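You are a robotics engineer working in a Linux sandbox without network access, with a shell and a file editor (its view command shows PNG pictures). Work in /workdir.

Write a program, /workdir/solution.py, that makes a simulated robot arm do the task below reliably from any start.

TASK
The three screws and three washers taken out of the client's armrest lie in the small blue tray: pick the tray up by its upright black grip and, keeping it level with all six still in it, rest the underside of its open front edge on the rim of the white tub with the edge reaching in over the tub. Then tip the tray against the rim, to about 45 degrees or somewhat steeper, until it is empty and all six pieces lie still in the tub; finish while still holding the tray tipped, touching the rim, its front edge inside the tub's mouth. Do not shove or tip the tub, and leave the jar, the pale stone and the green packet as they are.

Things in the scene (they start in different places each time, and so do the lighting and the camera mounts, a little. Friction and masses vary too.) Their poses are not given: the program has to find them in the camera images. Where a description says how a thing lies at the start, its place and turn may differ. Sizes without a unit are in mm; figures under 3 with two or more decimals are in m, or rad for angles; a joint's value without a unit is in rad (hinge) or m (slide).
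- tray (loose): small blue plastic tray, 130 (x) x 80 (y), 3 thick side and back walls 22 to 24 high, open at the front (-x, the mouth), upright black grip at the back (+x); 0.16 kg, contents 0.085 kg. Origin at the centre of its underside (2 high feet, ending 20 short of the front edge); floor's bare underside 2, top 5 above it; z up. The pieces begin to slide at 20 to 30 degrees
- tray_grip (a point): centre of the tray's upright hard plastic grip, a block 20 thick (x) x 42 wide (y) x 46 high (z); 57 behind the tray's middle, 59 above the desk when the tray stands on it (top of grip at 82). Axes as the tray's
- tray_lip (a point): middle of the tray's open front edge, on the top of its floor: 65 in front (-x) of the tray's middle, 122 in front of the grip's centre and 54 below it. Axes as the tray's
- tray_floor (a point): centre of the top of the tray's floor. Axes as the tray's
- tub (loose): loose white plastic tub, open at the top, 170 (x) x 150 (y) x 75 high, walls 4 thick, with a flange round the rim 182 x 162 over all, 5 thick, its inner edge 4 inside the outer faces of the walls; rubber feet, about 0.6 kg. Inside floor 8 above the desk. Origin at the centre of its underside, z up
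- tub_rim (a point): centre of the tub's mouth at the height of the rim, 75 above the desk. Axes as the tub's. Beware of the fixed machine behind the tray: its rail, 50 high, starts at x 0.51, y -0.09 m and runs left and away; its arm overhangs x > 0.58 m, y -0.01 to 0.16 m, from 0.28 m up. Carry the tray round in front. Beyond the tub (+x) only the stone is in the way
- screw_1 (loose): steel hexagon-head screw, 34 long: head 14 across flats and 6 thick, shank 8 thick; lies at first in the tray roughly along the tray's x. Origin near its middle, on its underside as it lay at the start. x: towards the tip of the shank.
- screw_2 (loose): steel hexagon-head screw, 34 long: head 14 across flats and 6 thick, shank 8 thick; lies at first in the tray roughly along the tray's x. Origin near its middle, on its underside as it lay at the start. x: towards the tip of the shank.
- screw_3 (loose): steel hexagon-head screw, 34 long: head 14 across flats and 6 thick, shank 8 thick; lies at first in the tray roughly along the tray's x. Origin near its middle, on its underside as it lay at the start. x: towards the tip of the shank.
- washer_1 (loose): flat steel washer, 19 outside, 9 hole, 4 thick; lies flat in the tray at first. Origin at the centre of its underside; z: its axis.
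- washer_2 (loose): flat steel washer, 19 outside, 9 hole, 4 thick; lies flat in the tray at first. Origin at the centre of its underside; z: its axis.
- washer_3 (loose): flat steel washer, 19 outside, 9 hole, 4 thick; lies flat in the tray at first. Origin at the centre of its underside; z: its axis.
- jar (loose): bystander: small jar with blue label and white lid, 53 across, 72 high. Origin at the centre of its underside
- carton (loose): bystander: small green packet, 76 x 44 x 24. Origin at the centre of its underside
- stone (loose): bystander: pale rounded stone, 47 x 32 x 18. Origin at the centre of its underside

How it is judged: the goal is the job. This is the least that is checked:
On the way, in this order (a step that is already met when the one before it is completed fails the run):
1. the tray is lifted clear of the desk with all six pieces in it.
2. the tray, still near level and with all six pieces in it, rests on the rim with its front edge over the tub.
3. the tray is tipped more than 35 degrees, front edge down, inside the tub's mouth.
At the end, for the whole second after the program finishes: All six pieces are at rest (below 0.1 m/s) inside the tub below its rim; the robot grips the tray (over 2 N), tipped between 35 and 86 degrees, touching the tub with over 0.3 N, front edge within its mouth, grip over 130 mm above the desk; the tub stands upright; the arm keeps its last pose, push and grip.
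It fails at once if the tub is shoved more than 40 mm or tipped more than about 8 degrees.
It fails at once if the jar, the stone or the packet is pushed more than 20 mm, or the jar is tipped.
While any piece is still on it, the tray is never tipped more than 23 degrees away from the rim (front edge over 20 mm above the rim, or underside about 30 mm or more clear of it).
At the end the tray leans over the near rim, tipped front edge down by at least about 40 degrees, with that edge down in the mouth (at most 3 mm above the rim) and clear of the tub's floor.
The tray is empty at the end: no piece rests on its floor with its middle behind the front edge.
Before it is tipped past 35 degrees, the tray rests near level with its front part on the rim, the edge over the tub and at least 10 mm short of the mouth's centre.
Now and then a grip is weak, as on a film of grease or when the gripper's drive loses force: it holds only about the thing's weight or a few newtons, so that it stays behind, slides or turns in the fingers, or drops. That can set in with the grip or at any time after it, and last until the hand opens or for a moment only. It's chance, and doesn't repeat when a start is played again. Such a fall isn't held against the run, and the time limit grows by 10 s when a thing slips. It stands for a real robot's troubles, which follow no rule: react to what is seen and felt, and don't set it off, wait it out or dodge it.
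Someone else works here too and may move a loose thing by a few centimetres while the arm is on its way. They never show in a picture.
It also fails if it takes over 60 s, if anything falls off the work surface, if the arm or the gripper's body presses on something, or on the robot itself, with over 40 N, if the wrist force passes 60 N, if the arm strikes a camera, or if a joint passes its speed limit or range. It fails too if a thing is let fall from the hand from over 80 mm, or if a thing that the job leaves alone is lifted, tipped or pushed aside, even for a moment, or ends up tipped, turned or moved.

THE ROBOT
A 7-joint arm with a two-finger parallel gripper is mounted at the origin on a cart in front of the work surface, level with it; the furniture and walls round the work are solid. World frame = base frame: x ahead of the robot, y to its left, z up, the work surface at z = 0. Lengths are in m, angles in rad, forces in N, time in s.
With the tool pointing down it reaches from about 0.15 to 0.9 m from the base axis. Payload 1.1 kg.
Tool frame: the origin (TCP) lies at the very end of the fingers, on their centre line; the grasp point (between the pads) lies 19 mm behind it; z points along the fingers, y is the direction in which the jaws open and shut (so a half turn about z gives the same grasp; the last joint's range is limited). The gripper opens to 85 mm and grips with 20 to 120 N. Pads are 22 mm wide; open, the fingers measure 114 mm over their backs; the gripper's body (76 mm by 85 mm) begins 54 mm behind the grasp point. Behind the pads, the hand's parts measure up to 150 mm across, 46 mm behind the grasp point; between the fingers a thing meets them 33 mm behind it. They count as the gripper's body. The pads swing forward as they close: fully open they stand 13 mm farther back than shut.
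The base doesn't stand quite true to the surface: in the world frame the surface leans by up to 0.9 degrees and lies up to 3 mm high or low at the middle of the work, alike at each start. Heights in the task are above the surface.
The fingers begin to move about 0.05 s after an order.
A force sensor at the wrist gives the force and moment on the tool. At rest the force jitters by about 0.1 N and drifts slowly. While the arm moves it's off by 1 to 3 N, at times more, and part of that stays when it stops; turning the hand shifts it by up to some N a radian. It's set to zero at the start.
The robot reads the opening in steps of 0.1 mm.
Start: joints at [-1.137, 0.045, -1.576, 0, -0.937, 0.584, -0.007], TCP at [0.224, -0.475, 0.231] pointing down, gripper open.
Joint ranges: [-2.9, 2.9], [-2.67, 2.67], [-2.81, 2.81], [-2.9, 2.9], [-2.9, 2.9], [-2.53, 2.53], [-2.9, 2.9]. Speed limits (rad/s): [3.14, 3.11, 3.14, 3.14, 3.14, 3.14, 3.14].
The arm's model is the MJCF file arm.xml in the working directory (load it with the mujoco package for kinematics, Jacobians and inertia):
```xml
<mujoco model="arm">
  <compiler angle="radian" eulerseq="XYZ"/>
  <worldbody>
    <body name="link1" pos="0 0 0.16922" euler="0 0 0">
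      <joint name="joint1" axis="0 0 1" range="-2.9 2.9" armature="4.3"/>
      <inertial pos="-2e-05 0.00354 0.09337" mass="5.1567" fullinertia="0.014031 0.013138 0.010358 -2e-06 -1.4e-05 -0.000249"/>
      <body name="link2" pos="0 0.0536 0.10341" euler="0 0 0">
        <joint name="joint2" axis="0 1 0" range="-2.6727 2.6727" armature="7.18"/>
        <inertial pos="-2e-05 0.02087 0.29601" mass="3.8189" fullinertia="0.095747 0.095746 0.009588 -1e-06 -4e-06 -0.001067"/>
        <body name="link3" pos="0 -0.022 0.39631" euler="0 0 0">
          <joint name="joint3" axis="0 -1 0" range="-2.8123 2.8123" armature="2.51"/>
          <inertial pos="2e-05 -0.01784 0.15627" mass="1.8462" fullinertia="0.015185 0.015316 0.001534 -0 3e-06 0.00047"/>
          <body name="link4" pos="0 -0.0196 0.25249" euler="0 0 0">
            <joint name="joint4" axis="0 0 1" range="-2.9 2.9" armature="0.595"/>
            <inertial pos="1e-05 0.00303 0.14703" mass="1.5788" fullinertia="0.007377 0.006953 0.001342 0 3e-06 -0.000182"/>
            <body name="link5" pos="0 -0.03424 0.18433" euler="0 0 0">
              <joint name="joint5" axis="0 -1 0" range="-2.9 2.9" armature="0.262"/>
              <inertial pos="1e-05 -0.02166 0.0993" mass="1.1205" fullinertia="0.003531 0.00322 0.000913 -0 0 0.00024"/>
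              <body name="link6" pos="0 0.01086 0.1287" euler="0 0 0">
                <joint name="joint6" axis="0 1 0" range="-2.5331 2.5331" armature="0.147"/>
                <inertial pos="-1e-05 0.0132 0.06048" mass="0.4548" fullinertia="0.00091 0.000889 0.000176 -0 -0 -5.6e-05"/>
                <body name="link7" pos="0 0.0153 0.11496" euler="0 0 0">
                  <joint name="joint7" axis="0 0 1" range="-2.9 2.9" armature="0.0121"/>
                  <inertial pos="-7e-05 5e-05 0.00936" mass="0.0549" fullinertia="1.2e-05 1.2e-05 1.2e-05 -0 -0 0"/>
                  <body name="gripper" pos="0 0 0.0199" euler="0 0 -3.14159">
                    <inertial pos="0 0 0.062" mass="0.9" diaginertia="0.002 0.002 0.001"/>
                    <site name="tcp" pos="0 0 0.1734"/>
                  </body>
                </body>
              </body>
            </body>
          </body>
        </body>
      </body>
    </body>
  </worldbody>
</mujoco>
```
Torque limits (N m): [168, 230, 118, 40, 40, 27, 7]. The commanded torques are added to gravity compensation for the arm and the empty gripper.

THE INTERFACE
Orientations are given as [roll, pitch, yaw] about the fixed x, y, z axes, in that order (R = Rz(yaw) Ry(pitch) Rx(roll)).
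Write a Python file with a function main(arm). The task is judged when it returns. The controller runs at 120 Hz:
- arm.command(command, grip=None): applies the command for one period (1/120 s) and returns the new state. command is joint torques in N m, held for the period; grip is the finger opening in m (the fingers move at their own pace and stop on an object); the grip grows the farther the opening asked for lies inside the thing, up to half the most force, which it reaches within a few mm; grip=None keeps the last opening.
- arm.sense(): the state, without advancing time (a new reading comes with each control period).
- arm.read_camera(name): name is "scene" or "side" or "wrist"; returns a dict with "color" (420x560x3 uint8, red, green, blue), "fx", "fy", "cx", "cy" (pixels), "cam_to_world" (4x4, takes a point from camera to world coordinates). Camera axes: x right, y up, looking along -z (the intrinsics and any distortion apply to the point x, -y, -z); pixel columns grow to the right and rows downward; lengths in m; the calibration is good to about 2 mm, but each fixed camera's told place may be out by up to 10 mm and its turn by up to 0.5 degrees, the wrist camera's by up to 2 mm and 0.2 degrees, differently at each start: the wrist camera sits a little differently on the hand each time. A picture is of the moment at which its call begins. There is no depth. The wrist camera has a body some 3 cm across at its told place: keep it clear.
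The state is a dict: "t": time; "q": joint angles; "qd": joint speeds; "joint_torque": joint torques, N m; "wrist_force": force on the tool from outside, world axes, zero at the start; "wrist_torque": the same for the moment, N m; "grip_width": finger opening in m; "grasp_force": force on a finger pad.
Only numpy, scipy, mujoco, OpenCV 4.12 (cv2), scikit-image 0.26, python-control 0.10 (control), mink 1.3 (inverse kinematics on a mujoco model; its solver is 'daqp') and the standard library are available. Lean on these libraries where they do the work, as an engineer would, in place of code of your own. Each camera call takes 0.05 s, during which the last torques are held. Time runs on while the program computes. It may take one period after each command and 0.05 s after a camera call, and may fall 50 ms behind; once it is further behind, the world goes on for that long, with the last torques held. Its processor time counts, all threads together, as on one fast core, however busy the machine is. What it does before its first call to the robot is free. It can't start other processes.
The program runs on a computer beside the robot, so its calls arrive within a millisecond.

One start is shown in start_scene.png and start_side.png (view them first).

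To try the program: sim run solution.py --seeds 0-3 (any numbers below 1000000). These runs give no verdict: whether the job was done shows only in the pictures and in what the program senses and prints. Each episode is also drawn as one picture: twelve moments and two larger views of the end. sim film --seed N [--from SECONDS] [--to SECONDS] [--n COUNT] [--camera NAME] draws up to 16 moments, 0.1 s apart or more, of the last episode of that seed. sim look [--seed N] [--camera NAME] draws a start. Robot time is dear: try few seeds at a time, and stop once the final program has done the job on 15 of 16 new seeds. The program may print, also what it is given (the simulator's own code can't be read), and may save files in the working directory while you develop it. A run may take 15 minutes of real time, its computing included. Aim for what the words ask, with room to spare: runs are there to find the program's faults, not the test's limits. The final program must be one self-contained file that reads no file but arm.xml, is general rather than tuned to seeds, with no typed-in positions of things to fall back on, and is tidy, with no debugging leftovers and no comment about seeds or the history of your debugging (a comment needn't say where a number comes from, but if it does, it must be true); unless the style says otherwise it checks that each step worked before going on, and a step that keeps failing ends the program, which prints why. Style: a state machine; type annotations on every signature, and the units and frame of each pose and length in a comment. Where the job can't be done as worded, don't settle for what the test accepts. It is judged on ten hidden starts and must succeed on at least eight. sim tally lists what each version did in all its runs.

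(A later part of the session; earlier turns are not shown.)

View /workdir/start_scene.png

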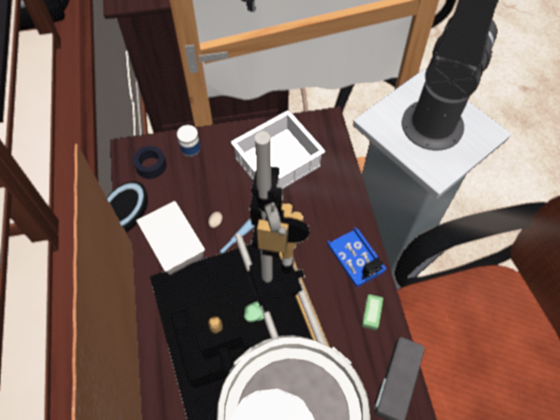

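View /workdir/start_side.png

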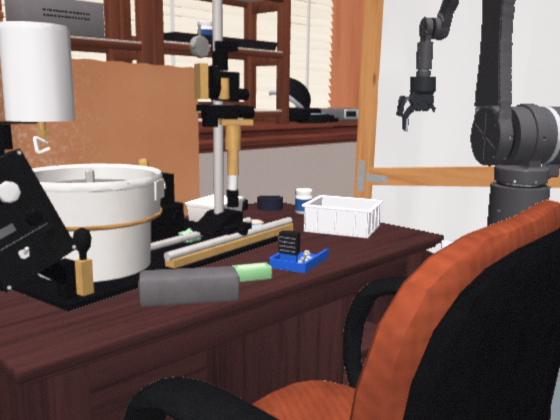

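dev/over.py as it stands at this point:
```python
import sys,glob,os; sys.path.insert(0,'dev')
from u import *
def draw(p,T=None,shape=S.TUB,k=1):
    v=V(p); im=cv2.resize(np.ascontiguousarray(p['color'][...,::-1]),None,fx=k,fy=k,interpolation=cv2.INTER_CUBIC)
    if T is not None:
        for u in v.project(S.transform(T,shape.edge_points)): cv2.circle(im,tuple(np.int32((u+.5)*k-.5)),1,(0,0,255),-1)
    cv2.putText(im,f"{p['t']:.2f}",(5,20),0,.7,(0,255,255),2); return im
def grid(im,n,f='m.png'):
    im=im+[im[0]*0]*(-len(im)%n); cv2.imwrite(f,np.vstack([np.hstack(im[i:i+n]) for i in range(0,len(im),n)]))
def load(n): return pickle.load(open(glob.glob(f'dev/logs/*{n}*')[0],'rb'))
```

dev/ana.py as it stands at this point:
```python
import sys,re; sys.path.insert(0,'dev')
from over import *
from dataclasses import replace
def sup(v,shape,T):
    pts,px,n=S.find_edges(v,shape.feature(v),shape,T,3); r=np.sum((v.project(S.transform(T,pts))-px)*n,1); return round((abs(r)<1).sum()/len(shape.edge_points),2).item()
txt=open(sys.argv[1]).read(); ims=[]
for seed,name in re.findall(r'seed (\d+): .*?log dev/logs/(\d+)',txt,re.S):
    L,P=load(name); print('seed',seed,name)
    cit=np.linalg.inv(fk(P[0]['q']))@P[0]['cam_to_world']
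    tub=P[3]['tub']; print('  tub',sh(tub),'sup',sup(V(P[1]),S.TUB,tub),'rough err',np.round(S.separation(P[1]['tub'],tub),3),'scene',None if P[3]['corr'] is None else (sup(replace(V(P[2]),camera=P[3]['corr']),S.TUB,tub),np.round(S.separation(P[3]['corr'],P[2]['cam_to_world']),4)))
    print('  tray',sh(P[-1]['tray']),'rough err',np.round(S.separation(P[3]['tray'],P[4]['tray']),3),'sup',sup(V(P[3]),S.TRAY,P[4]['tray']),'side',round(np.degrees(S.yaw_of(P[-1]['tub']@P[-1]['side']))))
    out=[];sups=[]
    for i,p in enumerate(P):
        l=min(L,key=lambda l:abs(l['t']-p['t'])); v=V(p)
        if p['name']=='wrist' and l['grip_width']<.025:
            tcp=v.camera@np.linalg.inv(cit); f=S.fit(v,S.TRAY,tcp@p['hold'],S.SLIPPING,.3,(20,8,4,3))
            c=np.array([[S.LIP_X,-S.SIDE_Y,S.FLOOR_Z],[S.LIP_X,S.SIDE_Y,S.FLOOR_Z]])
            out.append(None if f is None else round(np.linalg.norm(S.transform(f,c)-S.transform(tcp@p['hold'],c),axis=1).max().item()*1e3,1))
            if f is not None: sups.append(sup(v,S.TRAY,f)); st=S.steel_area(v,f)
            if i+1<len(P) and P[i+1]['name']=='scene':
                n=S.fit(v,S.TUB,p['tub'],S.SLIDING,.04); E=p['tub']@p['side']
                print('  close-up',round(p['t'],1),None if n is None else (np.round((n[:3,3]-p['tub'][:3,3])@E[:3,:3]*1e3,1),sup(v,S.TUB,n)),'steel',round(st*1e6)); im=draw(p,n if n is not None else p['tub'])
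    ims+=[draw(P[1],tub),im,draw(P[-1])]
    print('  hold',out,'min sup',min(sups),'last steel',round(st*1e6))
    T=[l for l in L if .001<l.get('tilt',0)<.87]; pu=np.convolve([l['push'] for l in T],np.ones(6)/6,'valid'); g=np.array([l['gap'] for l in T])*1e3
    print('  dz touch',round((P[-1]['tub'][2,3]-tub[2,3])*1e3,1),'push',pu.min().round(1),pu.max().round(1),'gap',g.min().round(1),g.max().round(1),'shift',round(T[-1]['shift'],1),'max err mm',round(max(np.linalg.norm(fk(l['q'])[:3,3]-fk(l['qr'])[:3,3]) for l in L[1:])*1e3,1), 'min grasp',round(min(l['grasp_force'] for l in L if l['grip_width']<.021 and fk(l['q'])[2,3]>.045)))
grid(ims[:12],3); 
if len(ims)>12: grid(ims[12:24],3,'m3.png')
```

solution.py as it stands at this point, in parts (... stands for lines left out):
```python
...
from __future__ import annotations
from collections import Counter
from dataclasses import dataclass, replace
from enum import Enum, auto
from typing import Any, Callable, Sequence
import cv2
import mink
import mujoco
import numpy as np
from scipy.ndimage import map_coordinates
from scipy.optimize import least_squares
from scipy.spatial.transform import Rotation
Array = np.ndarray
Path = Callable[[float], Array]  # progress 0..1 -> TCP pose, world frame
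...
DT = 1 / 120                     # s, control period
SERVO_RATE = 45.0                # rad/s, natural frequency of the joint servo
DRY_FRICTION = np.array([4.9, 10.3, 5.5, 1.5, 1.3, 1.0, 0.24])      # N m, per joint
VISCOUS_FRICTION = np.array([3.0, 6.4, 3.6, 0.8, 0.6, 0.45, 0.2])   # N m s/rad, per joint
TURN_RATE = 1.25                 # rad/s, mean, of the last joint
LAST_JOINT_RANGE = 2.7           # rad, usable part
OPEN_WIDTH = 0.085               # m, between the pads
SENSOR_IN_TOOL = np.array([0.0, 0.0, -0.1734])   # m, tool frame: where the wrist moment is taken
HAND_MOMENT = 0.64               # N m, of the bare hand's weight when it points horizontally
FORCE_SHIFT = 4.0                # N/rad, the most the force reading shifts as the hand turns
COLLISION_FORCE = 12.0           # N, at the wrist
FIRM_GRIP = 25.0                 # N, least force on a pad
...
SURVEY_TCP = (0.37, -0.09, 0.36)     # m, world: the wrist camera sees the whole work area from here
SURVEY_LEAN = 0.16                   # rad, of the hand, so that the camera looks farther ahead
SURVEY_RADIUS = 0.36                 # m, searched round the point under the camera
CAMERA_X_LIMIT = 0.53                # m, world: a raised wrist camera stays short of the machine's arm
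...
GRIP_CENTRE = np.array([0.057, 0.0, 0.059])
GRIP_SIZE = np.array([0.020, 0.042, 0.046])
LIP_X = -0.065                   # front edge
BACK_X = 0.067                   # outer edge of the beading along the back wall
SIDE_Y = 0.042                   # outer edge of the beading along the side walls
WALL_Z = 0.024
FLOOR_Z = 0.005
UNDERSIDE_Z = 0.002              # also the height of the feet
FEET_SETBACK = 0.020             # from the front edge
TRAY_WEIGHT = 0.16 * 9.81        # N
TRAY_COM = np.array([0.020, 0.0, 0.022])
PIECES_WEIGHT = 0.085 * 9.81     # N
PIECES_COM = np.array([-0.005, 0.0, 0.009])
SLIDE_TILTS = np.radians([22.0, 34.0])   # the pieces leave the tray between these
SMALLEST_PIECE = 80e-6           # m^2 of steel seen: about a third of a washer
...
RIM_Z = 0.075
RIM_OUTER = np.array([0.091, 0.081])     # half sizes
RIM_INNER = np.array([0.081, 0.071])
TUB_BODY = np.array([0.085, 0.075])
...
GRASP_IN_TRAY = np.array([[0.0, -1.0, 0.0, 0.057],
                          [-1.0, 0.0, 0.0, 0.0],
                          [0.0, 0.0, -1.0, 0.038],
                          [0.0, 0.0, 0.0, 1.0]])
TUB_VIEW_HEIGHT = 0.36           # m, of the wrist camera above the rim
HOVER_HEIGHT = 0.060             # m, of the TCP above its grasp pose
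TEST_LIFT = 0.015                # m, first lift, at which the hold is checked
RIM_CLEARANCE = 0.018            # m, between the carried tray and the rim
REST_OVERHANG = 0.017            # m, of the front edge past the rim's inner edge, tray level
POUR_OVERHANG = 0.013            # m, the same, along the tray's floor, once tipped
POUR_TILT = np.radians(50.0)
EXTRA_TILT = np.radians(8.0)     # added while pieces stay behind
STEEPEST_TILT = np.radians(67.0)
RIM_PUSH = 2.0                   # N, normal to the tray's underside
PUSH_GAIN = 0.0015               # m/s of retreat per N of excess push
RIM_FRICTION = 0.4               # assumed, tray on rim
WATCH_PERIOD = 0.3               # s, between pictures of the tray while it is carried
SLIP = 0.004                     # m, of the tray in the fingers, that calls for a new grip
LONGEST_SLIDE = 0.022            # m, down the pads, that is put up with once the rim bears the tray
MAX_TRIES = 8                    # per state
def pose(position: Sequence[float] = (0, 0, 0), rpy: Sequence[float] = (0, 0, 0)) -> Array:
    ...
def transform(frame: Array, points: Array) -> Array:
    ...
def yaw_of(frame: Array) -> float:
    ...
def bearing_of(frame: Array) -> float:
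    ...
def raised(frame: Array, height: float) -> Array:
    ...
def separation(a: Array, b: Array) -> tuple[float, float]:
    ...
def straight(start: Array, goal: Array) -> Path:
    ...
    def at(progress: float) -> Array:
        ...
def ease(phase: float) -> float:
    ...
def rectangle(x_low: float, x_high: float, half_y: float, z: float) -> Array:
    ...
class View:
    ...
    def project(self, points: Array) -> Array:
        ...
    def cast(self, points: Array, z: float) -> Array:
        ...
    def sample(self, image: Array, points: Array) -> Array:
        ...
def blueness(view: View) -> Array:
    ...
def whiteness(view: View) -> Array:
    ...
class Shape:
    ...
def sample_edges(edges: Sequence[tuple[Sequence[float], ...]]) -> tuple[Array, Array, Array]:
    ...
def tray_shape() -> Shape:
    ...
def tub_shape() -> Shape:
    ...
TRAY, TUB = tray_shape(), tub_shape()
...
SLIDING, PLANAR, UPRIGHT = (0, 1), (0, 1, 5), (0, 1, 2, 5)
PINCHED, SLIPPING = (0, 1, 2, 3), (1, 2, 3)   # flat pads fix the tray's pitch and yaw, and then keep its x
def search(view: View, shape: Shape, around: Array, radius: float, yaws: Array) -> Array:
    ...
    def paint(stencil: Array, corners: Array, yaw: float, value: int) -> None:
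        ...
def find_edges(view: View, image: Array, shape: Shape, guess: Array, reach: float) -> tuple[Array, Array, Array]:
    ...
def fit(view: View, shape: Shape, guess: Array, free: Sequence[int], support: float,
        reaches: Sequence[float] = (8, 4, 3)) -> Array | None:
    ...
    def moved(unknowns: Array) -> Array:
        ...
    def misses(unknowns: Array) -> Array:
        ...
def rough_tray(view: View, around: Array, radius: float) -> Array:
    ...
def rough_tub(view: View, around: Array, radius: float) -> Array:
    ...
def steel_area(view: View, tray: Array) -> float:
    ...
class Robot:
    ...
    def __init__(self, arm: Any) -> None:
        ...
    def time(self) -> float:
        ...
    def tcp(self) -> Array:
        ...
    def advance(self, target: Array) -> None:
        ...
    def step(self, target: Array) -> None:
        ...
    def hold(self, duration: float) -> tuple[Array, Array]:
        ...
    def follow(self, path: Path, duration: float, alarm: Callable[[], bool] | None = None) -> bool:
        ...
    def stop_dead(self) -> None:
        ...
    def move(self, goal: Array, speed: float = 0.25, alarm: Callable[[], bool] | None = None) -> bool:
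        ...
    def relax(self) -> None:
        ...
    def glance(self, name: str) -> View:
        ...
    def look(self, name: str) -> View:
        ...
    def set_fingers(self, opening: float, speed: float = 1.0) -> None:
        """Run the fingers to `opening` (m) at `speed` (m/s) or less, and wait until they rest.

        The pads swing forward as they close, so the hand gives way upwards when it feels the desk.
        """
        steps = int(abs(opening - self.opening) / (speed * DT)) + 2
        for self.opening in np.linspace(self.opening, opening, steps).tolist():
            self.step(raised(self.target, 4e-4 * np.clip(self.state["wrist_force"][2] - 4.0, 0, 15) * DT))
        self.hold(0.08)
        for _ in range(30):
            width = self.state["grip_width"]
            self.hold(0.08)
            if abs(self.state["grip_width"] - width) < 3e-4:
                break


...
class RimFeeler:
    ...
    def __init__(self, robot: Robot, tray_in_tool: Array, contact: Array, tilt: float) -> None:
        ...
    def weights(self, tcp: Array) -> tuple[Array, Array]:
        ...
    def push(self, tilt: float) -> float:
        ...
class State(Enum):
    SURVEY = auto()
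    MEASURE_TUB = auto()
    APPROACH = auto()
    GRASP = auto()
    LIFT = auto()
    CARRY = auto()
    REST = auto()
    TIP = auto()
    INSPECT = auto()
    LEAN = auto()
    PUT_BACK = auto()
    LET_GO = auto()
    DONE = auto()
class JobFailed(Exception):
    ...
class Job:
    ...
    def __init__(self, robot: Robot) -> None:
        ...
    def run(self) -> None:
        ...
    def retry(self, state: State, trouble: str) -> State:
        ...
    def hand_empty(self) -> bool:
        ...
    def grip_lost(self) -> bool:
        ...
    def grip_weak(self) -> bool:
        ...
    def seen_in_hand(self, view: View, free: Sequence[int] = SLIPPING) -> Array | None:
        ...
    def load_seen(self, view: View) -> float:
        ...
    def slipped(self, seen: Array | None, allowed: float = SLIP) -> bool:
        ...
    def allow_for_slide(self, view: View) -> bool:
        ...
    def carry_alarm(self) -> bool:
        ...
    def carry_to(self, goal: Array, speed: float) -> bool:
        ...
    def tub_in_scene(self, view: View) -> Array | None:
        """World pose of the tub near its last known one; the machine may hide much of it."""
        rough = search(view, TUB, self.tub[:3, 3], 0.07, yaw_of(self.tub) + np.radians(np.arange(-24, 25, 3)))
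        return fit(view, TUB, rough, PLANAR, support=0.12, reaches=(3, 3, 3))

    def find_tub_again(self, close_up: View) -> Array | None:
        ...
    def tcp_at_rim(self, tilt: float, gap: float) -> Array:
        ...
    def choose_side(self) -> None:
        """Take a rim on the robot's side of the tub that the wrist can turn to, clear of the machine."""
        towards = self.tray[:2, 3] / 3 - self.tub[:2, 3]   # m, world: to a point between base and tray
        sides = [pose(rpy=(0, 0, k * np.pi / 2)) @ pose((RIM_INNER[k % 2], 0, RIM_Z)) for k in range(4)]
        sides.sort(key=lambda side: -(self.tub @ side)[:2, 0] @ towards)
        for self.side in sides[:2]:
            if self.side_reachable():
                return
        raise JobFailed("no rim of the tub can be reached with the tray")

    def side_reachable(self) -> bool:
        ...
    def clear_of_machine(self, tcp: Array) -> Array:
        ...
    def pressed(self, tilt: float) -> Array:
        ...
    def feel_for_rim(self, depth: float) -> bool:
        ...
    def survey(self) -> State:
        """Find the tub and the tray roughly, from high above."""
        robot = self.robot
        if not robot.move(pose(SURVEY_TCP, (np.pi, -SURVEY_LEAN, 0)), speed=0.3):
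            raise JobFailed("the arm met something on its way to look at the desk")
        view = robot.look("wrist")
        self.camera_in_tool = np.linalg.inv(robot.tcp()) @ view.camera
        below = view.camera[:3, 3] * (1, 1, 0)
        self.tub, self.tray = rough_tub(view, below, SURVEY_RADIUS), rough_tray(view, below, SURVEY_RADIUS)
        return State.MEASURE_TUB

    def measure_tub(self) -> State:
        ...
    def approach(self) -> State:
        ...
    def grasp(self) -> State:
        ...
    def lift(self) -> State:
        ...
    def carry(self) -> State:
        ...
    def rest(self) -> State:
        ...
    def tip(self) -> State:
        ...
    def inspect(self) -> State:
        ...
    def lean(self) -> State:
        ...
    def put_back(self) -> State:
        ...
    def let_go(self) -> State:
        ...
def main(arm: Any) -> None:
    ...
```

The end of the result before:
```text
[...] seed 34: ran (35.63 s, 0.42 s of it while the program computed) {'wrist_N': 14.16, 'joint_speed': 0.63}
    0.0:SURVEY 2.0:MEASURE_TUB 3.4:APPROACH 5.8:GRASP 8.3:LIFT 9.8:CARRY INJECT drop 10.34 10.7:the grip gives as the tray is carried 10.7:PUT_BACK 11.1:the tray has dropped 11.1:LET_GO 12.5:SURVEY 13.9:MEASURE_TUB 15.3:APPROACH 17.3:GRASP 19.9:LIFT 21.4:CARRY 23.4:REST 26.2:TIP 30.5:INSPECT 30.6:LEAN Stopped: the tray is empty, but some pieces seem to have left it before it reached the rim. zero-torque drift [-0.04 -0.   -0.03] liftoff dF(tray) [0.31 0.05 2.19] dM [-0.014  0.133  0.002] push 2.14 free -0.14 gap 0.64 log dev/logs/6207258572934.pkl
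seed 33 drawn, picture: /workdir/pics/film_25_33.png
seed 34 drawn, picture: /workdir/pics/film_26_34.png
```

```bash
cd /workdir; python - <<'E'
import sys; sys.path.insert(0,'dev')
from over import *
L,P=load('6207258572934'); W=[p for p in P if p['name']=='wrist']
pick=lambda t:min(W,key=lambda p:abs(p['t']-t))
ims=[draw(pick(t)) for t in (8.3,10.3,13.8,17.2,19.8,26.1)]
L,P=load('6156425519045'); W=[p for p in P if p['name']=='wrist']
ims+=[draw(pick(t)) for t in (12.3,13.2,24.4)]
grid(ims,3)
for l in [l for l in L if 13.35<l['t']<13.7][::2]: print(round(l['t'],3),round(l['grip_width']*1e3,1),round(l['grasp_force'],1),l['wrist_force'],round(fk(l['q'])[2,3]*1e3,1))
E
sim film --seed 34 --from 10.3 --to 11.4 --n 12 --camera side
```

View /workdir/m.png

```text
13.358 19.3 58.6 [-0.1476 -0.3098 -2.7356] 134.8
13.375 19.3 58.0 [-0.0236 -0.3283 -2.7004] 134.5
13.392 19.3 58.0 [ 0.0049 -0.5346 -2.7352] 134.1
13.408 19.3 58.0 [ 0.1295 -0.409  -2.7757] 133.6
13.425 19.8 58.0 [-0.0613 -0.3328 -2.1975] 133.0
13.442 21.2 58.0 [ 0.162  -0.0383  0.3714] 132.4
13.458 21.8 0.0 [ 0.2391 -0.3586  0.1834] 131.8
13.475 21.9 0.0 [ 0.3024 -0.1673  0.1474] 131.1
13.492 22.0 1.0 [-11.8159   2.9939   1.4766] 130.1
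13.508 20.6 8.0 [  0.3063   3.0792 -10.4498] 129.6
13.525 19.1 55.9 [-3.1951  0.7319  5.9014] 130.2
13.542 19.1 59.7 [-0.3335 -0.1696  3.9277] 130.1
13.558 19.1 60.1 [-1.3669  0.698   0.7043] 130.0
13.575 19.1 59.7 [-0.5582 -0.8814  3.5515] 130.2
13.592 19.1 59.9 [-0.8098 -0.3479  2.8527] 130.1
13.608 19.1 59.9 [-0.9879 -0.1724  2.2036] 130.1
13.625 19.1 59.7 [-0.442  -0.099   1.6365] 130.2
13.642 19.1 59.1 [ 0.7104  0.5056 -1.2386] 130.4
13.658 19.1 58.8 [ 0.8856 -0.0135 -2.7244] 130.7
13.675 19.1 58.7 [-0.5971 -0.821  -4.0173] 131.1
13.692 19.1 58.6 [ 0.0935  0.4686 -4.3538] 131.7
picture: /workdir/pics/part_0_34.png
```

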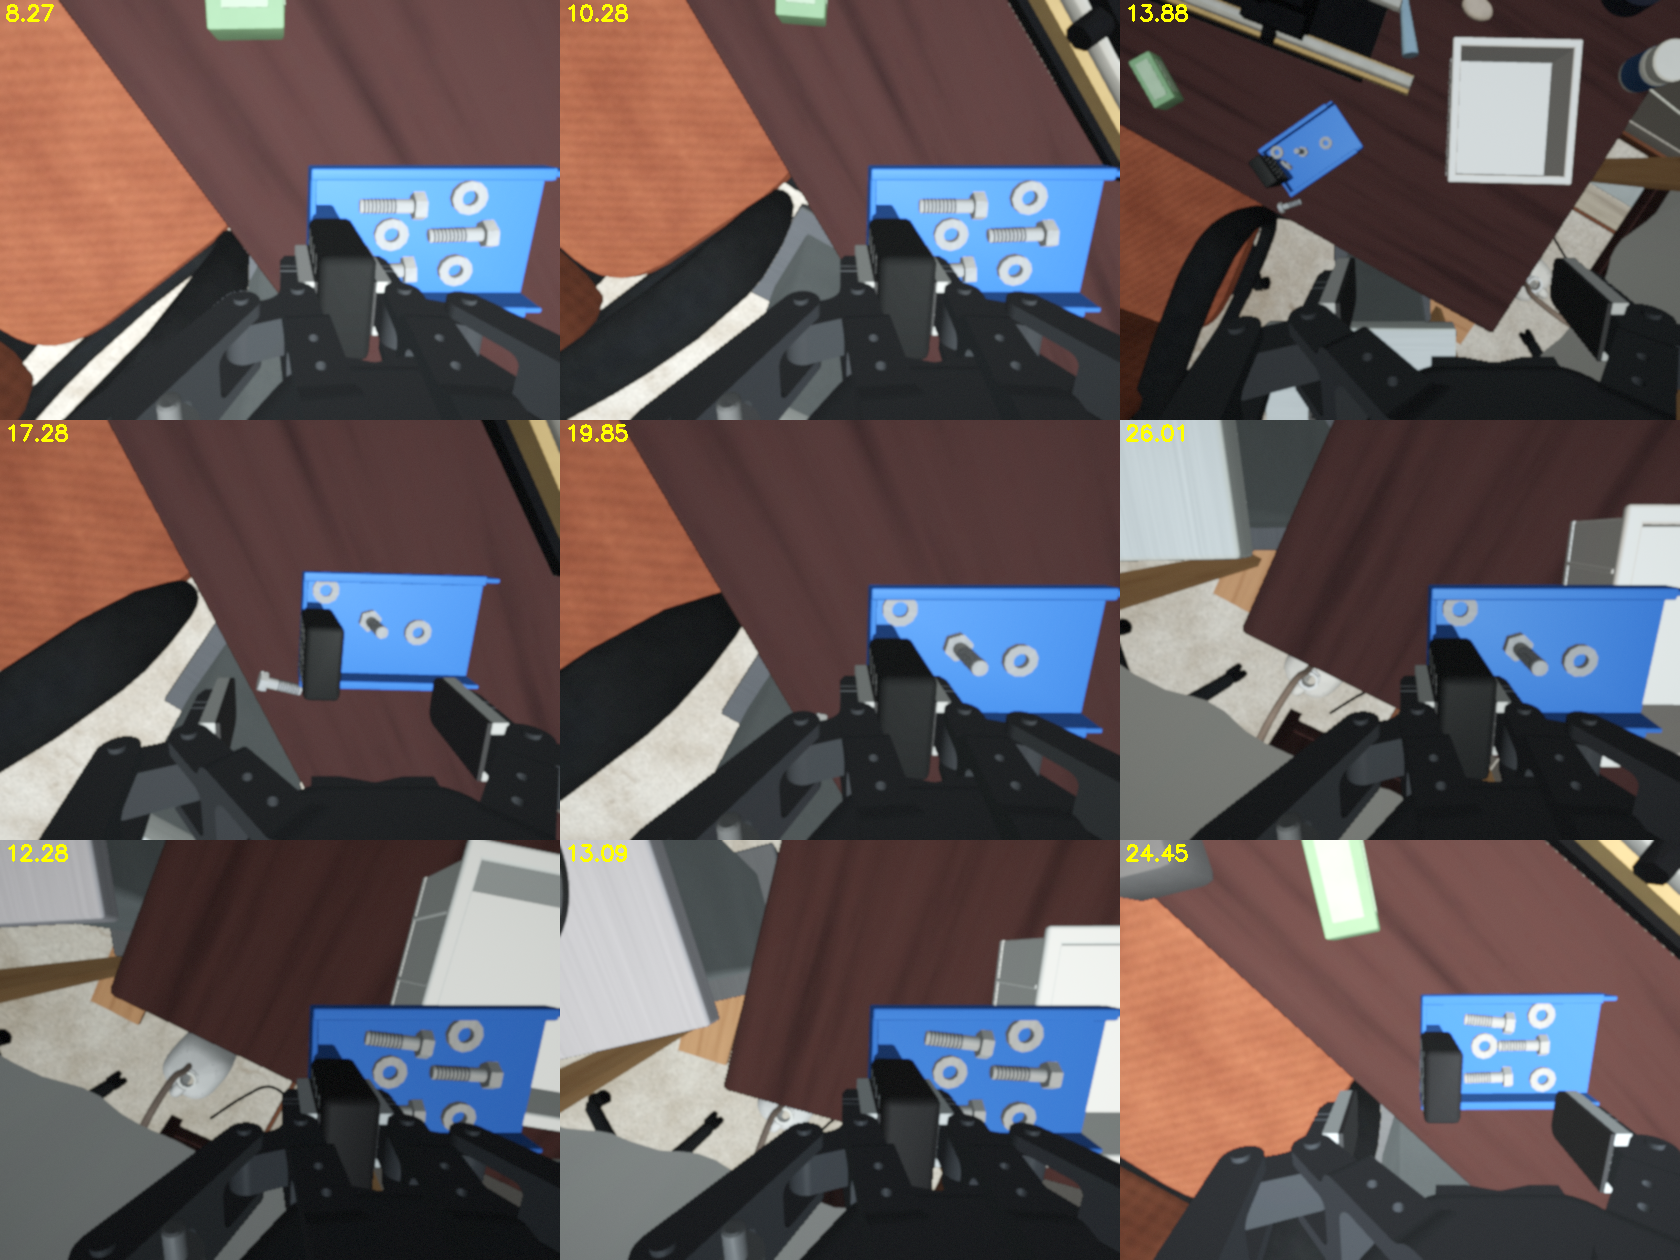

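```bash
cd /workdir; python - <<'E'
s=open('solution.py').read()
def rep(a,b):
    global s
    assert s.count(a)==1,(s.count(a),a); s=s.replace(a,b)
rep("""        for self.opening in np.linspace(self.opening, opening, steps).tolist():
""","""        for width in np.linspace(self.opening, opening, steps):
            self.opening = float(width)
""")
rep("""        for self.side in sides[:2]:
""","""        for side in sides[:2]:
            self.side = side
""")
open('solution.py','w').write(s)
E
cat solution.py | sed -n 1,420p
```

```bash
cd /workdir; python - <<'E'
# margins of the rough searches and of the empty-tray test, from the logs
import sys,re,glob; sys.path.insert(0,'dev')
from over import *
orig=cv2.matchTemplate
for f in ('out2','out3','out4'):
  for seed,name in re.findall(r'seed (\d+): .*?log dev/logs/(\d+)',open(f'dev/{f}.txt').read(),re.S):
    L,P=load(name); v=V(P[0]); o=[]
    for view,shape,ar,rad,yaws in ((v,S.TUB,v.camera[:3,3]*(1,1,0),.36,np.arange(0,180,6)),(v,S.TRAY,v.camera[:3,3]*(1,1,0),.36,np.arange(0,180,15)),(V(P[2]),S.TUB,P[3]['tub'][:3,3],.07,np.degrees(S.yaw_of(P[3]['tub']))+np.arange(-24,25,3))):
        M=[]; cv2.matchTemplate=lambda *a:(M.append(orig(*a)),M[-1])[1]
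        S.search(view,shape,ar,rad,np.radians(yaws)); m_=np.max(M,0); _,b,_,pl=cv2.minMaxLoc(m_); cv2.circle(m_,pl,20 if rad>.1 else 7,0,-1); o.append(round(float(m_.max()/b),2))
    p=P[-1]; v=V(p); T=fk(p['q'])@p['hold']; x,y=np.meshgrid(np.arange(-.062,.045,.001),np.arange(-.034,.034,.001))
    fl=v.sample(v.color,S.transform(T,np.dstack([x,y,x*0+.007]))); ok=~((x>.015)&(y>0))&(fl[...,2]>.6*np.percentile(fl[...,2],75))
    print(seed,'runner-up/best tub,tray,scene',o,'empty floor red/blue p99',np.percentile((fl[...,0]/(fl[...,2]+1))[ok],99).round(2))
E
```

```text
"""Pour the screws and washers from the blue tray into the white tub.

The tray's grip is pinched on its broad faces from above.  The tray is carried level to the rim
nearest the robot, lowered until the wrist feels the rim, and tipped about the rim's inner edge
under a light, regulated push.

Lengths are in m, angles in rad, forces in N, moments in N m, times in s.  A pose is a 4x4 matrix
that takes points from the thing's frame to the world frame, unless its comment names another.
"""
from __future__ import annotations

from collections import Counter
from dataclasses import dataclass, replace
from enum import Enum, auto
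from typing import Any, Callable, Sequence

import cv2
import mink
import mujoco
import numpy as np
from scipy.ndimage import map_coordinates
from scipy.optimize import least_squares
from scipy.spatial.transform import Rotation

Array = np.ndarray
Path = Callable[[float], Array]  # progress 0..1 -> TCP pose, world frame

# ---- Robot ----
DT = 1 / 120                     # s, control period
SERVO_RATE = 45.0                # rad/s, natural frequency of the joint servo
DRY_FRICTION = np.array([4.9, 10.3, 5.5, 1.5, 1.3, 1.0, 0.24])      # N m, per joint
VISCOUS_FRICTION = np.array([3.0, 6.4, 3.6, 0.8, 0.6, 0.45, 0.2])   # N m s/rad, per joint
TURN_RATE = 1.25                 # rad/s, mean, of the last joint
LAST_JOINT_RANGE = 2.7           # rad, usable part
OPEN_WIDTH = 0.085               # m, between the pads
SENSOR_IN_TOOL = np.array([0.0, 0.0, -0.1734])   # m, tool frame: where the wrist moment is taken
HAND_MOMENT = 0.64               # N m, of the bare hand's weight when it points horizontally
FORCE_SHIFT = 4.0                # N/rad, the most the force reading shifts as the hand turns
COLLISION_FORCE = 12.0           # N, at the wrist
FIRM_GRIP = 25.0                 # N, least force on a pad

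# ---- Work place ----
SURVEY_TCP = (0.37, -0.09, 0.36)     # m, world: the wrist camera sees the whole work area from here
SURVEY_LEAN = 0.16                   # rad, of the hand, so that the camera looks farther ahead
SURVEY_RADIUS = 0.36                 # m, searched round the point under the camera
CAMERA_X_LIMIT = 0.53                # m, world: a raised wrist camera stays short of the machine's arm

# ---- Tray (m, tray frame) ----
GRIP_CENTRE = np.array([0.057, 0.0, 0.059])
GRIP_SIZE = np.array([0.020, 0.042, 0.046])
LIP_X = -0.065                   # front edge
BACK_X = 0.067                   # outer edge of the beading along the back wall
SIDE_Y = 0.042                   # outer edge of the beading along the side walls
WALL_Z = 0.024
FLOOR_Z = 0.005
UNDERSIDE_Z = 0.002              # also the height of the feet
FEET_SETBACK = 0.020             # from the front edge
TRAY_WEIGHT = 0.16 * 9.81        # N
TRAY_COM = np.array([0.020, 0.0, 0.022])
PIECES_WEIGHT = 0.085 * 9.81     # N
PIECES_COM = np.array([-0.005, 0.0, 0.009])
SLIDE_TILTS = np.radians([22.0, 34.0])   # the pieces leave the tray between these
SMALLEST_PIECE = 80e-6           # m^2 of steel seen: about a third of a washer

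# ---- Tub (m, tub frame) ----
RIM_Z = 0.075
RIM_OUTER = np.array([0.091, 0.081])     # half sizes
RIM_INNER = np.array([0.081, 0.071])
TUB_BODY = np.array([0.085, 0.075])

# ---- Plan ----
# TCP pose in the tray frame: fingers down, jaws along the tray's x, pads over the grip's middle.
GRASP_IN_TRAY = np.array([[0.0, -1.0, 0.0, 0.057],
                          [-1.0, 0.0, 0.0, 0.0],
                          [0.0, 0.0, -1.0, 0.038],
                          [0.0, 0.0, 0.0, 1.0]])
TUB_VIEW_HEIGHT = 0.36           # m, of the wrist camera above the rim
HOVER_HEIGHT = 0.060             # m, of the TCP above its grasp pose
TEST_LIFT = 0.015                # m, first lift, at which the hold is checked
RIM_CLEARANCE = 0.018            # m, between the carried tray and the rim
REST_OVERHANG = 0.017            # m, of the front edge past the rim's inner edge, tray level
POUR_OVERHANG = 0.013            # m, the same, along the tray's floor, once tipped
POUR_TILT = np.radians(50.0)
EXTRA_TILT = np.radians(8.0)     # added while pieces stay behind
STEEPEST_TILT = np.radians(67.0)
RIM_PUSH = 2.0                   # N, normal to the tray's underside
PUSH_GAIN = 0.0015               # m/s of retreat per N of excess push
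RIM_FRICTION = 0.4               # assumed, tray on rim
WATCH_PERIOD = 0.3               # s, between pictures of the tray while it is carried
SLIP = 0.004                     # m, of the tray in the fingers, that calls for a new grip
LONGEST_SLIDE = 0.022            # m, down the pads, that is put up with once the rim bears the tray
MAX_TRIES = 8                    # per state


# ======================================== Geometry ========================================

def pose(position: Sequence[float] = (0, 0, 0), rpy: Sequence[float] = (0, 0, 0)) -> Array:
    """Pose from a position (m) and roll, pitch, yaw (rad), both in the parent frame."""
    result = np.eye(4)
    result[:3, :3] = Rotation.from_euler("xyz", rpy).as_matrix()
    result[:3, 3] = position
    return result


def transform(frame: Array, points: Array) -> Array:
    """Points (m) taken from `frame` to its parent frame."""
    return points @ frame[:3, :3].T + frame[:3, 3]


def yaw_of(frame: Array) -> float:
    """Heading (rad) of the frame's x axis in its parent frame."""
    return float(np.arctan2(frame[1, 0], frame[0, 0]))


def bearing_of(frame: Array) -> float:
    """Direction (rad) from the robot's base to the origin of a world pose."""
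    return float(np.arctan2(frame[1, 3], frame[0, 3]))


def raised(frame: Array, height: float) -> Array:
    """The world pose moved up by `height` (m)."""
    return pose((0, 0, height)) @ frame


def separation(a: Array, b: Array) -> tuple[float, float]:
    """Distance (m) and angle (rad) between two poses with the same parent frame."""
    return (float(np.linalg.norm(a[:3, 3] - b[:3, 3])),
            float(Rotation.from_matrix(a[:3, :3].T @ b[:3, :3]).magnitude()))


def straight(start: Array, goal: Array) -> Path:
    """Straight line and shortest turn between two world poses."""
    turn = Rotation.from_matrix(goal[:3, :3] @ start[:3, :3].T).as_rotvec()

    def at(progress: float) -> Array:
        result = np.eye(4)
        result[:3, :3] = Rotation.from_rotvec(turn * progress).as_matrix() @ start[:3, :3]
        result[:3, 3] = start[:3, 3] + progress * (goal[:3, 3] - start[:3, 3])
        return result
    return at


def ease(phase: float) -> float:
    """Minimum-jerk progress for a phase 0..1."""
    u = min(max(phase, 0.0), 1.0)
    return u ** 3 * (10 - 15 * u + 6 * u * u)


def rectangle(x_low: float, x_high: float, half_y: float, z: float) -> Array:
    """Corners (m) of a horizontal rectangle centred on y = 0."""
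    return np.array([[x_low, -half_y, z], [x_high, -half_y, z], [x_high, half_y, z], [x_low, half_y, z]])


# ========================================= Vision =========================================

@dataclass(frozen=True)
class View:
    """A picture with its calibration."""
    color: Array    # rows x columns x (red, green, blue), float32
    focal: Array    # px
    centre: Array   # px
    camera: Array   # camera pose, world frame

    def project(self, points: Array) -> Array:
        """Pixels (column, row) of world points (m)."""
        local = (points - self.camera[:3, 3]) @ self.camera[:3, :3]
        return self.centre + self.focal * local[..., :2] * (1, -1) / -local[..., 2:]

    def cast(self, points: Array, z: float) -> Array:
        """World x, y (m) at which the lines of sight through world points meet the height z (m)."""
        eye = self.camera[:3, 3]
        rays = points - eye
        return eye[:2] + rays[:, :2] * (z - eye[2]) / rays[:, 2:]

    def sample(self, image: Array, points: Array) -> Array:
        """Values of `image` at a grid of world points (m); zero outside the picture."""
        return cv2.remap(image, self.project(points).astype(np.float32), None, cv2.INTER_LINEAR)


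def blueness(view: View) -> Array:
    """High on the tray, about zero on everything near it."""
    return np.maximum(view.color[..., 2] - view.color[..., 0], 0.0)


def whiteness(view: View) -> Array:
    """High on the tub and on steel, low on the desk, the tray and the hand."""
    return np.minimum(view.color[..., 0], view.color[..., 2])


@dataclass(frozen=True)
class Shape:
    """What a thing looks like.  Points are in m, in the thing's frame."""
    feature: Callable[[View], Array]   # picture in which the thing is bright
    contrast: float                    # least step of the feature across an edge
    hull: Array                        # corners of the bright part
    cover: Array | None                # corners of a dark part that hides some of it
    edge_points: Array                 # points along its sharp edges
    edge_along: Array                  # unit direction of the edge at each point
    edge_dark: Array                   # unit direction to the darker side at each point


def sample_edges(edges: Sequence[tuple[Sequence[float], ...]]) -> tuple[Array, Array, Array]:
    """Points 3 mm apart, with their directions, on edges given as (start, end, dark side)."""
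    points, along, dark = [], [], []
    for start, end, side in edges:
        span = np.subtract(end, start)
        count = int(np.linalg.norm(span) / 0.003) + 1
        points.append(np.linspace(start, end, count))
        along.append(np.tile(span / np.linalg.norm(span), (count, 1)))
        dark.append(np.tile(side, (count, 1)))
    return np.vstack(points), np.vstack(along), np.vstack(dark)


def tray_shape() -> Shape:
    """The tray's outline as seen from above."""
    edges = [((LIP_X, -0.034, FLOOR_Z), (LIP_X, 0.034, FLOOR_Z), (-1, 0, 0))]
    for s in (-1, 1):
        edges.append(((-0.050, s * SIDE_Y, WALL_Z), (0.062, s * SIDE_Y, WALL_Z), (0, s, 0)))
        edges.append(((BACK_X, s * 0.024, WALL_Z), (BACK_X, s * 0.039, WALL_Z), (1, 0, 0)))
    hull = np.vstack([rectangle(LIP_X, -LIP_X, 0.040, FLOOR_Z), rectangle(-0.050, BACK_X, SIDE_Y, WALL_Z)])
    low, high = GRIP_CENTRE - GRIP_SIZE / 2, GRIP_CENTRE + GRIP_SIZE / 2
    grip = np.vstack([rectangle(low[0], high[0], high[1], z) for z in (low[2], high[2])])
    return Shape(blueness, 25.0, hull, grip, *sample_edges(edges))


def tub_shape() -> Shape:
    """The tub's silhouette and both edges of its rim."""
    edges = []
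    for (x, y), outward in ((RIM_OUTER, 1), (RIM_INNER, -1)):
        for s in (-1, 1):
            edges.append(((s * x, 0.004 - y, RIM_Z), (s * x, y - 0.004, RIM_Z), (s * outward, 0, 0)))
            edges.append(((0.004 - x, s * y, RIM_Z), (x - 0.004, s * y, RIM_Z), (0, s * outward, 0)))
    hull = np.vstack([rectangle(-RIM_OUTER[0], RIM_OUTER[0], RIM_OUTER[1], RIM_Z),
                      rectangle(-TUB_BODY[0], TUB_BODY[0], TUB_BODY[1], 0.004)])
    return Shape(whiteness, 12.0, hull, None, *sample_edges(edges))


TRAY, TUB = tray_shape(), tub_shape()
# Coordinates left free in a fit, of x, y, z, roll, pitch, yaw in the thing's frame.
SLIDING, PLANAR, UPRIGHT = (0, 1), (0, 1, 5), (0, 1, 2, 5)
PINCHED, SLIPPING = (0, 1, 2, 3), (1, 2, 3)   # flat pads fix the tray's pitch and yaw, and then keep its x


def search(view: View, shape: Shape, around: Array, radius: float, yaws: Array) -> Array:
    """Upright world pose whose silhouette best matches, within `radius` (m) of `around` (m, world)."""
    cell, half, band = 0.003, 48, np.ones((7, 7), np.uint8)   # m per cell; stencil's half size, cells
    z = around[2] + shape.hull[:, 2].max()
    reach = int(radius / cell)
    steps = np.arange(-reach - half, reach + half + 1) * cell
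    x, y = np.meshgrid(around[0] + steps, around[1] + steps)
    plan = view.sample(shape.feature(view), np.dstack([x, y, np.full_like(x, z)]))

    def paint(stencil: Array, corners: Array, yaw: float, value: int) -> None:
        outline = (view.cast(transform(pose(around, (0, 0, yaw)), corners), z) - around[:2]) / cell + half
        cv2.fillConvexPoly(stencil, cv2.convexHull(np.rint(outline * 16).astype(np.int32)), value, shift=4)

    candidates = []
    for yaw in yaws:
        inside = np.zeros((2 * half + 1, 2 * half + 1), np.uint8)
        paint(inside, shape.hull, yaw, 1)
        if shape.cover is not None:
            paint(inside, shape.cover, yaw, 0)
        inner = (inside - cv2.erode(inside, band)).astype(np.float32)
        outer = (cv2.dilate(inside, band) - inside).astype(np.float32)
        scores = cv2.matchTemplate(plan, inner / inner.sum() - outer / outer.sum(), cv2.TM_CCORR)
        _, score, _, place = cv2.minMaxLoc(scores)
        candidates.append((score, yaw, place))
    _, yaw, (column, row) = max(candidates)
    return pose(around + np.array([column - reach, row - reach, 0]) * cell, (0, 0, yaw))


def find_edges(view: View, image: Array, shape: Shape, guess: Array, reach: float) -> tuple[Array, Array, Array]:
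    """Edges within `reach` (px) of the shape at world pose `guess`: model points, pixels, normals."""
    pixels = view.project(transform(guess, shape.edge_points))
    along = view.project(transform(guess, shape.edge_points + 1e-3 * shape.edge_along)) - pixels
    dark = view.project(transform(guess, shape.edge_points + 1e-3 * shape.edge_dark)) - pixels
    normals = along[:, ::-1] * (1, -1) / np.linalg.norm(along, axis=1, keepdims=True)
    normals *= np.sign(np.sum(normals * dark, axis=1, keepdims=True))

    offsets = np.arange(-reach - 1, reach + 1.25, 0.5)
    lines = pixels[:, None] + offsets[None, :, None] * normals[:, None]
    profiles = map_coordinates(image, [lines[..., 1], lines[..., 0]], order=1, cval=np.nan)
    steps = np.nan_to_num(profiles[:, :-4] - profiles[:, 4:])
    offsets = offsets[2:-2]
    peak, strength = steps.argmax(axis=1), steps.max(axis=1)
    weights = np.maximum(steps - 0.5 * strength[:, None], 0) * (np.abs(offsets - offsets[peak, None]) <= 2)
    shift = weights @ offsets / (weights.sum(axis=1) + 1e-9)
    found = (strength > shape.contrast) & (peak > 1) & (peak < len(offsets) - 2)
    return shape.edge_points[found], (pixels + shift[:, None] * normals)[found], normals[found]


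def fit(view: View, shape: Shape, guess: Array, free: Sequence[int], support: float,
        reaches: Sequence[float] = (8, 4, 3)) -> Array | None:
    """World pose that lays the shape's edges on the picture's, moving only the `free` coordinates.

    None if less than the share `support` of the edges is found, or they leave the pose undecided.
    """
    image = shape.feature(view)
    scale = np.array([1e-3] * 3 + [1e-2] * 3)[list(free)]   # m or rad per unit of the unknowns

    def moved(unknowns: Array) -> Array:
        change = np.zeros(6)
        change[list(free)] = unknowns * scale
        return guess @ pose(change[:3], change[3:])

    def misses(unknowns: Array) -> Array:
        return np.sum((view.project(transform(moved(unknowns), points)) - pixels) * normals, axis=1)

    for reach in reaches:
        points, pixels, normals = find_edges(view, image, shape, guess, reach)
        if len(points) < support * len(shape.edge_points):
            return None
        result = least_squares(misses, np.zeros(len(free)), loss="soft_l1" if reach > 4 else "cauchy",
                               f_scale=0.6, ftol=1e-3, max_nfev=15)
        guess = moved(result.x)
    agreeing = np.abs(result.fun) < 1.0
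    if agreeing.sum() < support * len(shape.edge_points):
        return None
    decided = np.linalg.svd(result.jac[agreeing], compute_uv=False)[-1] > 0.4
    return guess if decided else None


def rough_tray(view: View, around: Array, radius: float) -> Array:
    """Likeliest world pose of the tray standing within `radius` (m) of `around` (m, world)."""
    first = search(view, TRAY, around, radius, np.radians(np.arange(0, 180, 15)))
    turns = np.radians(np.arange(-15, 16, 5))
    return search(view, TRAY, first[:3, 3], 0.03, yaw_of(first) + np.concatenate([turns, turns + np.pi]))


def rough_tub(view: View, around: Array, radius: float) -> Array:
    """Likeliest world pose of the tub standing within `radius` (m) of `around` (m, world)."""
    first = search(view, TUB, around, radius, np.radians(np.arange(0, 180, 6)))
    turns = np.radians(np.arange(-6, 7, 2))
    return search(view, TUB, first[:3, 3], 0.03, yaw_of(first) + np.concatenate([turns, turns + np.pi / 2]))


def steel_area(view: View, tray: Array) -> float:
    """Area (m^2) of the tray's floor that shows steel; `tray` is its world pose."""
    cell = 0.001   # m
    x, y = np.meshgrid(np.arange(LIP_X + 0.003, 0.045, cell), np.arange(-0.034, 0.034, cell))
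    floor = view.sample(view.color, transform(tray, np.dstack([x, y, np.full_like(x, FLOOR_Z + 0.002)])))
    red, blue = floor[..., 0], floor[..., 2]
    behind_pad = (x > 0.015) & (y > 0.0)   # the front finger's pad is grey too
    steel = (red > 0.7 * blue) & (red > 0.4 * np.percentile(blue, 75)) & ~behind_pad
    return float(cv2.morphologyEx(steel.astype(np.uint8), cv2.MORPH_OPEN, np.ones((3, 3))).sum()) * cell ** 2


# ========================================== Robot =========================================

class Robot:
    """Stiff joint servo under differential inverse kinematics, with the hand's senses."""

    def __init__(self, arm: Any) -> None:
        self.model = mujoco.MjModel.from_xml_path("arm.xml")
        self.model.opt.gravity[:] = 0.0   # the arm adds its own gravity compensation
        self.model.opt.disableflags |= mujoco.mjtDisableBit.mjDSBL_CONSTRAINT
        self.data = mujoco.MjData(self.model)
        self.reference = mink.Configuration(self.model)
        self.tool_task = mink.FrameTask("tcp", "site", position_cost=1.0, orientation_cost=0.5)
        self.posture_task = mink.PostureTask(self.model, cost=1e-3)
        self.limits = [mink.ConfigurationLimit(self.model)]
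        self.arm = arm
        self.state = arm.sense()
        self.reference.update(self.state["q"])
        self.speed = np.zeros(7)       # rad/s, of the reference joints
        self.integral = np.zeros(7)    # rad s, of the joint errors
        self.target = self.tcp()       # commanded TCP pose, world frame
        self.opening = OPEN_WIDTH      # m, commanded

    @property
    def time(self) -> float:
        return float(self.state["t"])

    def tcp(self) -> Array:
        """Measured TCP pose, world frame."""
        self.data.qpos[:] = self.state["q"]
        mujoco.mj_kinematics(self.model, self.data)
        result = pose(self.data.site("tcp").xpos)
        result[:3, :3] = self.data.site("tcp").xmat.reshape(3, 3)
        return result

    def advance(self, target: Array) -> None:
        """Move the reference joints on by one period, to the TCP pose `target` (world frame)."""
        before = self.reference.q
        self.tool_task.set_target(mink.SE3.from_matrix(target))
        for _ in range(2):
            self.posture_task.set_target_from_configuration(self.reference)
            self.reference.integrate_inplace(
                mink.solve_ik(self.reference, [self.tool_task, self.posture_task], DT, "daqp",
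                              limits=self.limits), DT)
        self.speed, self.target = (self.reference.q - before) / DT, target

    def step(self, target: Array) -> None:
        """One control period towards the TCP pose `target` (world frame)."""
        error, earlier_speed = self.reference.q - self.state["q"], self.speed
        self.advance(target)
        self.integral = np.clip(self.integral + error * DT, -2e-4, 2e-4)
        self.data.qpos[:] = self.state["q"]
        self.data.qvel[:] = self.speed
        self.data.qacc[:] = ((self.speed - earlier_speed) / DT + SERVO_RATE ** 2 * (error + 5.0 * self.integral)
                             + 1.5 * SERVO_RATE * ((self.speed + earlier_speed) / 2 - self.state["qd"]))
        mujoco.mj_inverse(self.model, self.data)
        friction = (0.85 * DRY_FRICTION * np.tanh((self.speed + 10.0 * error) / 0.004)
                    + VISCOUS_FRICTION * self.speed)
        self.state = self.arm.command(self.data.qfrc_inverse + friction, self.opening)

    def hold(self, duration: float) -> tuple[Array, Array]:
        """Stand still for `duration` (s); returns the mean wrist force and moment, world axes."""
        readings = []
        for _ in range(round(duration / DT)):
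            self.step(self.target)
            readings.append((self.state["wrist_force"], self.state["wrist_torque"]))
        force, moment = np.mean(readings, axis=0)
        return force, moment

    def follow(self, path: Path, duration: float, alarm: Callable[[], bool] | None = None) -> bool:
        """Run along `path`.  Brakes and returns False on a collision or when `alarm` says so."""
        limit = max(COLLISION_FORCE, np.linalg.norm(self.state["wrist_force"]) + 6.0)
        phase, rate, braking, missed = 0.0, 1.0, False, 0
        while phase < 1.0 and rate > 0.0:
```

```text
5 runner-up/best tub,tray,scene [0.49, 0.34, 0.8] empty floor red/blue p99 0.45
11 runner-up/best tub,tray,scene [0.47, 0.37, 0.52] empty floor red/blue p99 0.53
21 runner-up/best tub,tray,scene [0.37, 0.32, 0.67] empty floor red/blue p99 0.42
23 runner-up/best tub,tray,scene [0.41, 0.38, 0.57] empty floor red/blue p99 0.41
12 runner-up/best tub,tray,scene [0.42, 0.39, 0.58] empty floor red/blue p99 0.34
13 runner-up/best tub,tray,scene [0.42, 0.34, 0.56] empty floor red/blue p99 0.47
14 runner-up/best tub,tray,scene [0.39, 0.32, 0.69] empty floor red/blue p99 0.6
15 runner-up/best tub,tray,scene [0.44, 0.36, 0.66] empty floor red/blue p99 0.46
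16 runner-up/best tub,tray,scene [0.37, 0.33, 0.73] empty floor red/blue p99 0.51
17 runner-up/best tub,tray,scene [0.38, 0.34, 0.68] empty floor red/blue p99 0.43
18 runner-up/best tub,tray,scene [0.42, 0.37, 0.67] empty floor red/blue p99 0.33
19 runner-up/best tub,tray,scene [0.37, 0.32, 0.67] empty floor red/blue p99 0.43
30 runner-up/best tub,tray,scene [0.39, 0.31, 0.52] empty floor red/blue p99 0.6
31 runner-up/best tub,tray,scene [0.41, 0.32, 0.58] empty floor red/blue p99 0.43
32 runner-up/best tub,tray,scene [0.41, 0.32, 0.67] empty floor red/blue p99 0.34
```

```bash
cd /workdir; python - <<'E'
s=open('solution.py').read()
def rep(a,b):
    global s
    assert s.count(a)==1,(s.count(a),a); s=s.replace(a,b)
rep("""The tray is carried level to the rim
nearest the robot, lowered until the wrist feels the rim, and tipped about the rim's inner edge
under a light, regulated push.""","""The tray is carried level to a rim
on the robot's side of the tub, lowered until the wrist feels the rim, and tipped about the rim's
inner edge under a light, regulated push.""")
rep("High on the tray, about zero on everything near it.","High on the tray, about zero on the desk, the tub, the hand and steel.")
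rep("High on the tub and on steel, low on the desk, the tray and the hand.","High on the tub, low on the desk, the tray and the hand.")
rep("# m, tool frame: where the wrist moment is taken","# m, tool frame: the flange, taken as the sensor's place")
rep("TRAY_COM = np.array([0.020, 0.0, 0.022])","TRAY_COM = np.array([0.020, 0.0, 0.022])      # estimated")
rep("PIECES_COM = np.array([-0.005, 0.0, 0.009])","PIECES_COM = np.array([-0.005, 0.0, 0.009])   # estimated")
rep("# the pieces leave the tray between these","# rad: roughly where the pieces leave the tray")
rep("POUR_TILT = np.radians(50.0)\n","POUR_TILT = np.radians(50.0)     # rad, front edge down\n")
rep("# added while pieces stay behind","# rad, added while pieces stay behind")
rep("STEEPEST_TILT = np.radians(67.0)\n","STEEPEST_TILT = np.radians(67.0)   # rad\n")
rep("# N/rad, the most the force reading shifts as the hand turns","# N/rad, shift of the force reading allowed for as the hand turns")
rep("red > 0.7 * blue","red > 0.78 * blue")
rep("""        rough = search(view, TUB, self.tub[:3, 3], 0.07, yaw_of(self.tub) + np.radians(np.arange(-24, 25, 3)))
        return fit(view, TUB, rough, PLANAR, support=0.12, reaches=(3, 3, 3))""","""        unmoved = fit(view, TUB, self.tub, PLANAR, support=0.45, reaches=(3, 3))
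        if unmoved is not None:
            return unmoved
        rough = search(view, TUB, self.tub[:3, 3], 0.07, yaw_of(self.tub) + np.radians(np.arange(-24, 25, 3)))
        return fit(view, TUB, rough, PLANAR, support=0.25, reaches=(3, 3, 3))""")
rep("""        self.tub, self.tray = rough_tub(view, below, SURVEY_RADIUS), rough_tray(view, below, SURVEY_RADIUS)
""","""        tray = fit(view, TRAY, rough_tray(view, below, SURVEY_RADIUS), PLANAR, support=0.35)
        if tray is None:
            return self.retry(State.SURVEY, "the tray is not seen standing upright")
        self.tray, self.tub = tray, rough_tub(view, below, SURVEY_RADIUS)
""")
open('solution.py','w').write(s)
E
python - <<'E'
import sys,re,glob; sys.path.insert(0,'dev')
from over import *
from dataclasses import replace
def sup(v,shape,T):
    pts,px,n=S.find_edges(v,shape.feature(v),shape,T,3); r=np.sum((v.project(S.transform(T,pts))-px)*n,1); return round((abs(r)<1).sum()/len(shape.edge_points),2).item()
rng=np.random.default_rng(0); j=S.Job(None)
for f in ('out2','out3','out4'):
  for seed,name in re.findall(r'seed (\d+): .*?log dev/logs/(\d+)',open(f'dev/{f}.txt').read(),re.S):
    L,P=load(name); v=V(P[0]); t=S.fit(v,S.TRAY,S.rough_tray(v,v.camera[:3,3]*(1,1,0),.36),S.PLANAR,.35)
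    p=[p for p in P if p['name']=='scene'][-1]; sv=replace(V(p),camera=p['corr']); j.tub=p['tub']; ref=j.tub_in_scene(sv); errs=[]
    for k in range(14):
        a=rng.uniform(0,6.3) if k>5 else k*np.pi/2; d=rng.uniform(.008,.06); j.tub=p['tub']@S.pose((d*np.cos(a),d*np.sin(a),0),(0,0,rng.uniform(-.3,.3)*(k>5)))
        g=j.tub_in_scene(sv); errs.append(99 if g is None else round(S.separation(g,ref)[0]*1e3,1))
    w=[q for q in P if q['name']=='wrist']
    print(seed,'survey tray',sup(v,S.TRAY,t),'scene sup',sup(sv,S.TUB,ref),'off',round(S.separation(ref,p['tub'])[0]*1e3,1),'worst refind',max(errs),'steel',[round(S.steel_area(V(q),fk(q['q'])@q['hold'])*1e6) for q in (w[-10],w[-2],w[-1])])
E
```

```text
5 survey tray 0.93 scene sup 0.48 off 3.1 worst refind 0.1 steel [1398, 1285, 0]
11 survey tray 0.92 scene sup 0.6 off 1.8 worst refind 0.0 steel [1621, 1528, 0]
21 survey tray 1.0 scene sup 0.58 off 2.4 worst refind 0.0 steel [1417, 1314, 0]
23 survey tray 0.95 scene sup 0.67 off 1.1 worst refind 16.1 steel [1632, 1570, 0]
12 survey tray 1.0 scene sup 0.65 off 1.2 worst refind 0.0 steel [1495, 1402, 0]
13 survey tray 0.94 scene sup 0.63 off 2.0 worst refind 0.0 steel [1502, 1475, 0]
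14 survey tray 0.63 scene sup 0.6 off 0.6 worst refind 0.0 steel [1231, 1244, 0]
15 survey tray 1.0 scene sup 0.6 off 1.3 worst refind 0.0 steel [1390, 1305, 0]
16 survey tray 0.98 scene sup 0.72 off 0.9 worst refind 15.4 steel [1352, 1344, 0]
17 survey tray 1.0 scene sup 0.68 off 2.0 worst refind 0.0 steel [1463, 1389, 0]
18 survey tray 0.97 scene sup 0.68 off 0.7 worst refind 0.0 steel [1439, 1400, 0]
19 survey tray 1.0 scene sup 0.5 off 1.3 worst refind 0.0 steel [1523, 1454, 0]
30 survey tray 1.0 scene sup 0.6 off 0.5 worst refind 0.0 steel [1446, 1403, 0]
31 survey tray 1.0 scene sup 0.64 off 3.3 worst refind 0.0 steel [1405, 1290, 0]
32 survey tray 1.0 scene sup 0.54 off 1.2 worst refind 0.0 steel [1312, 1235, 0]
```

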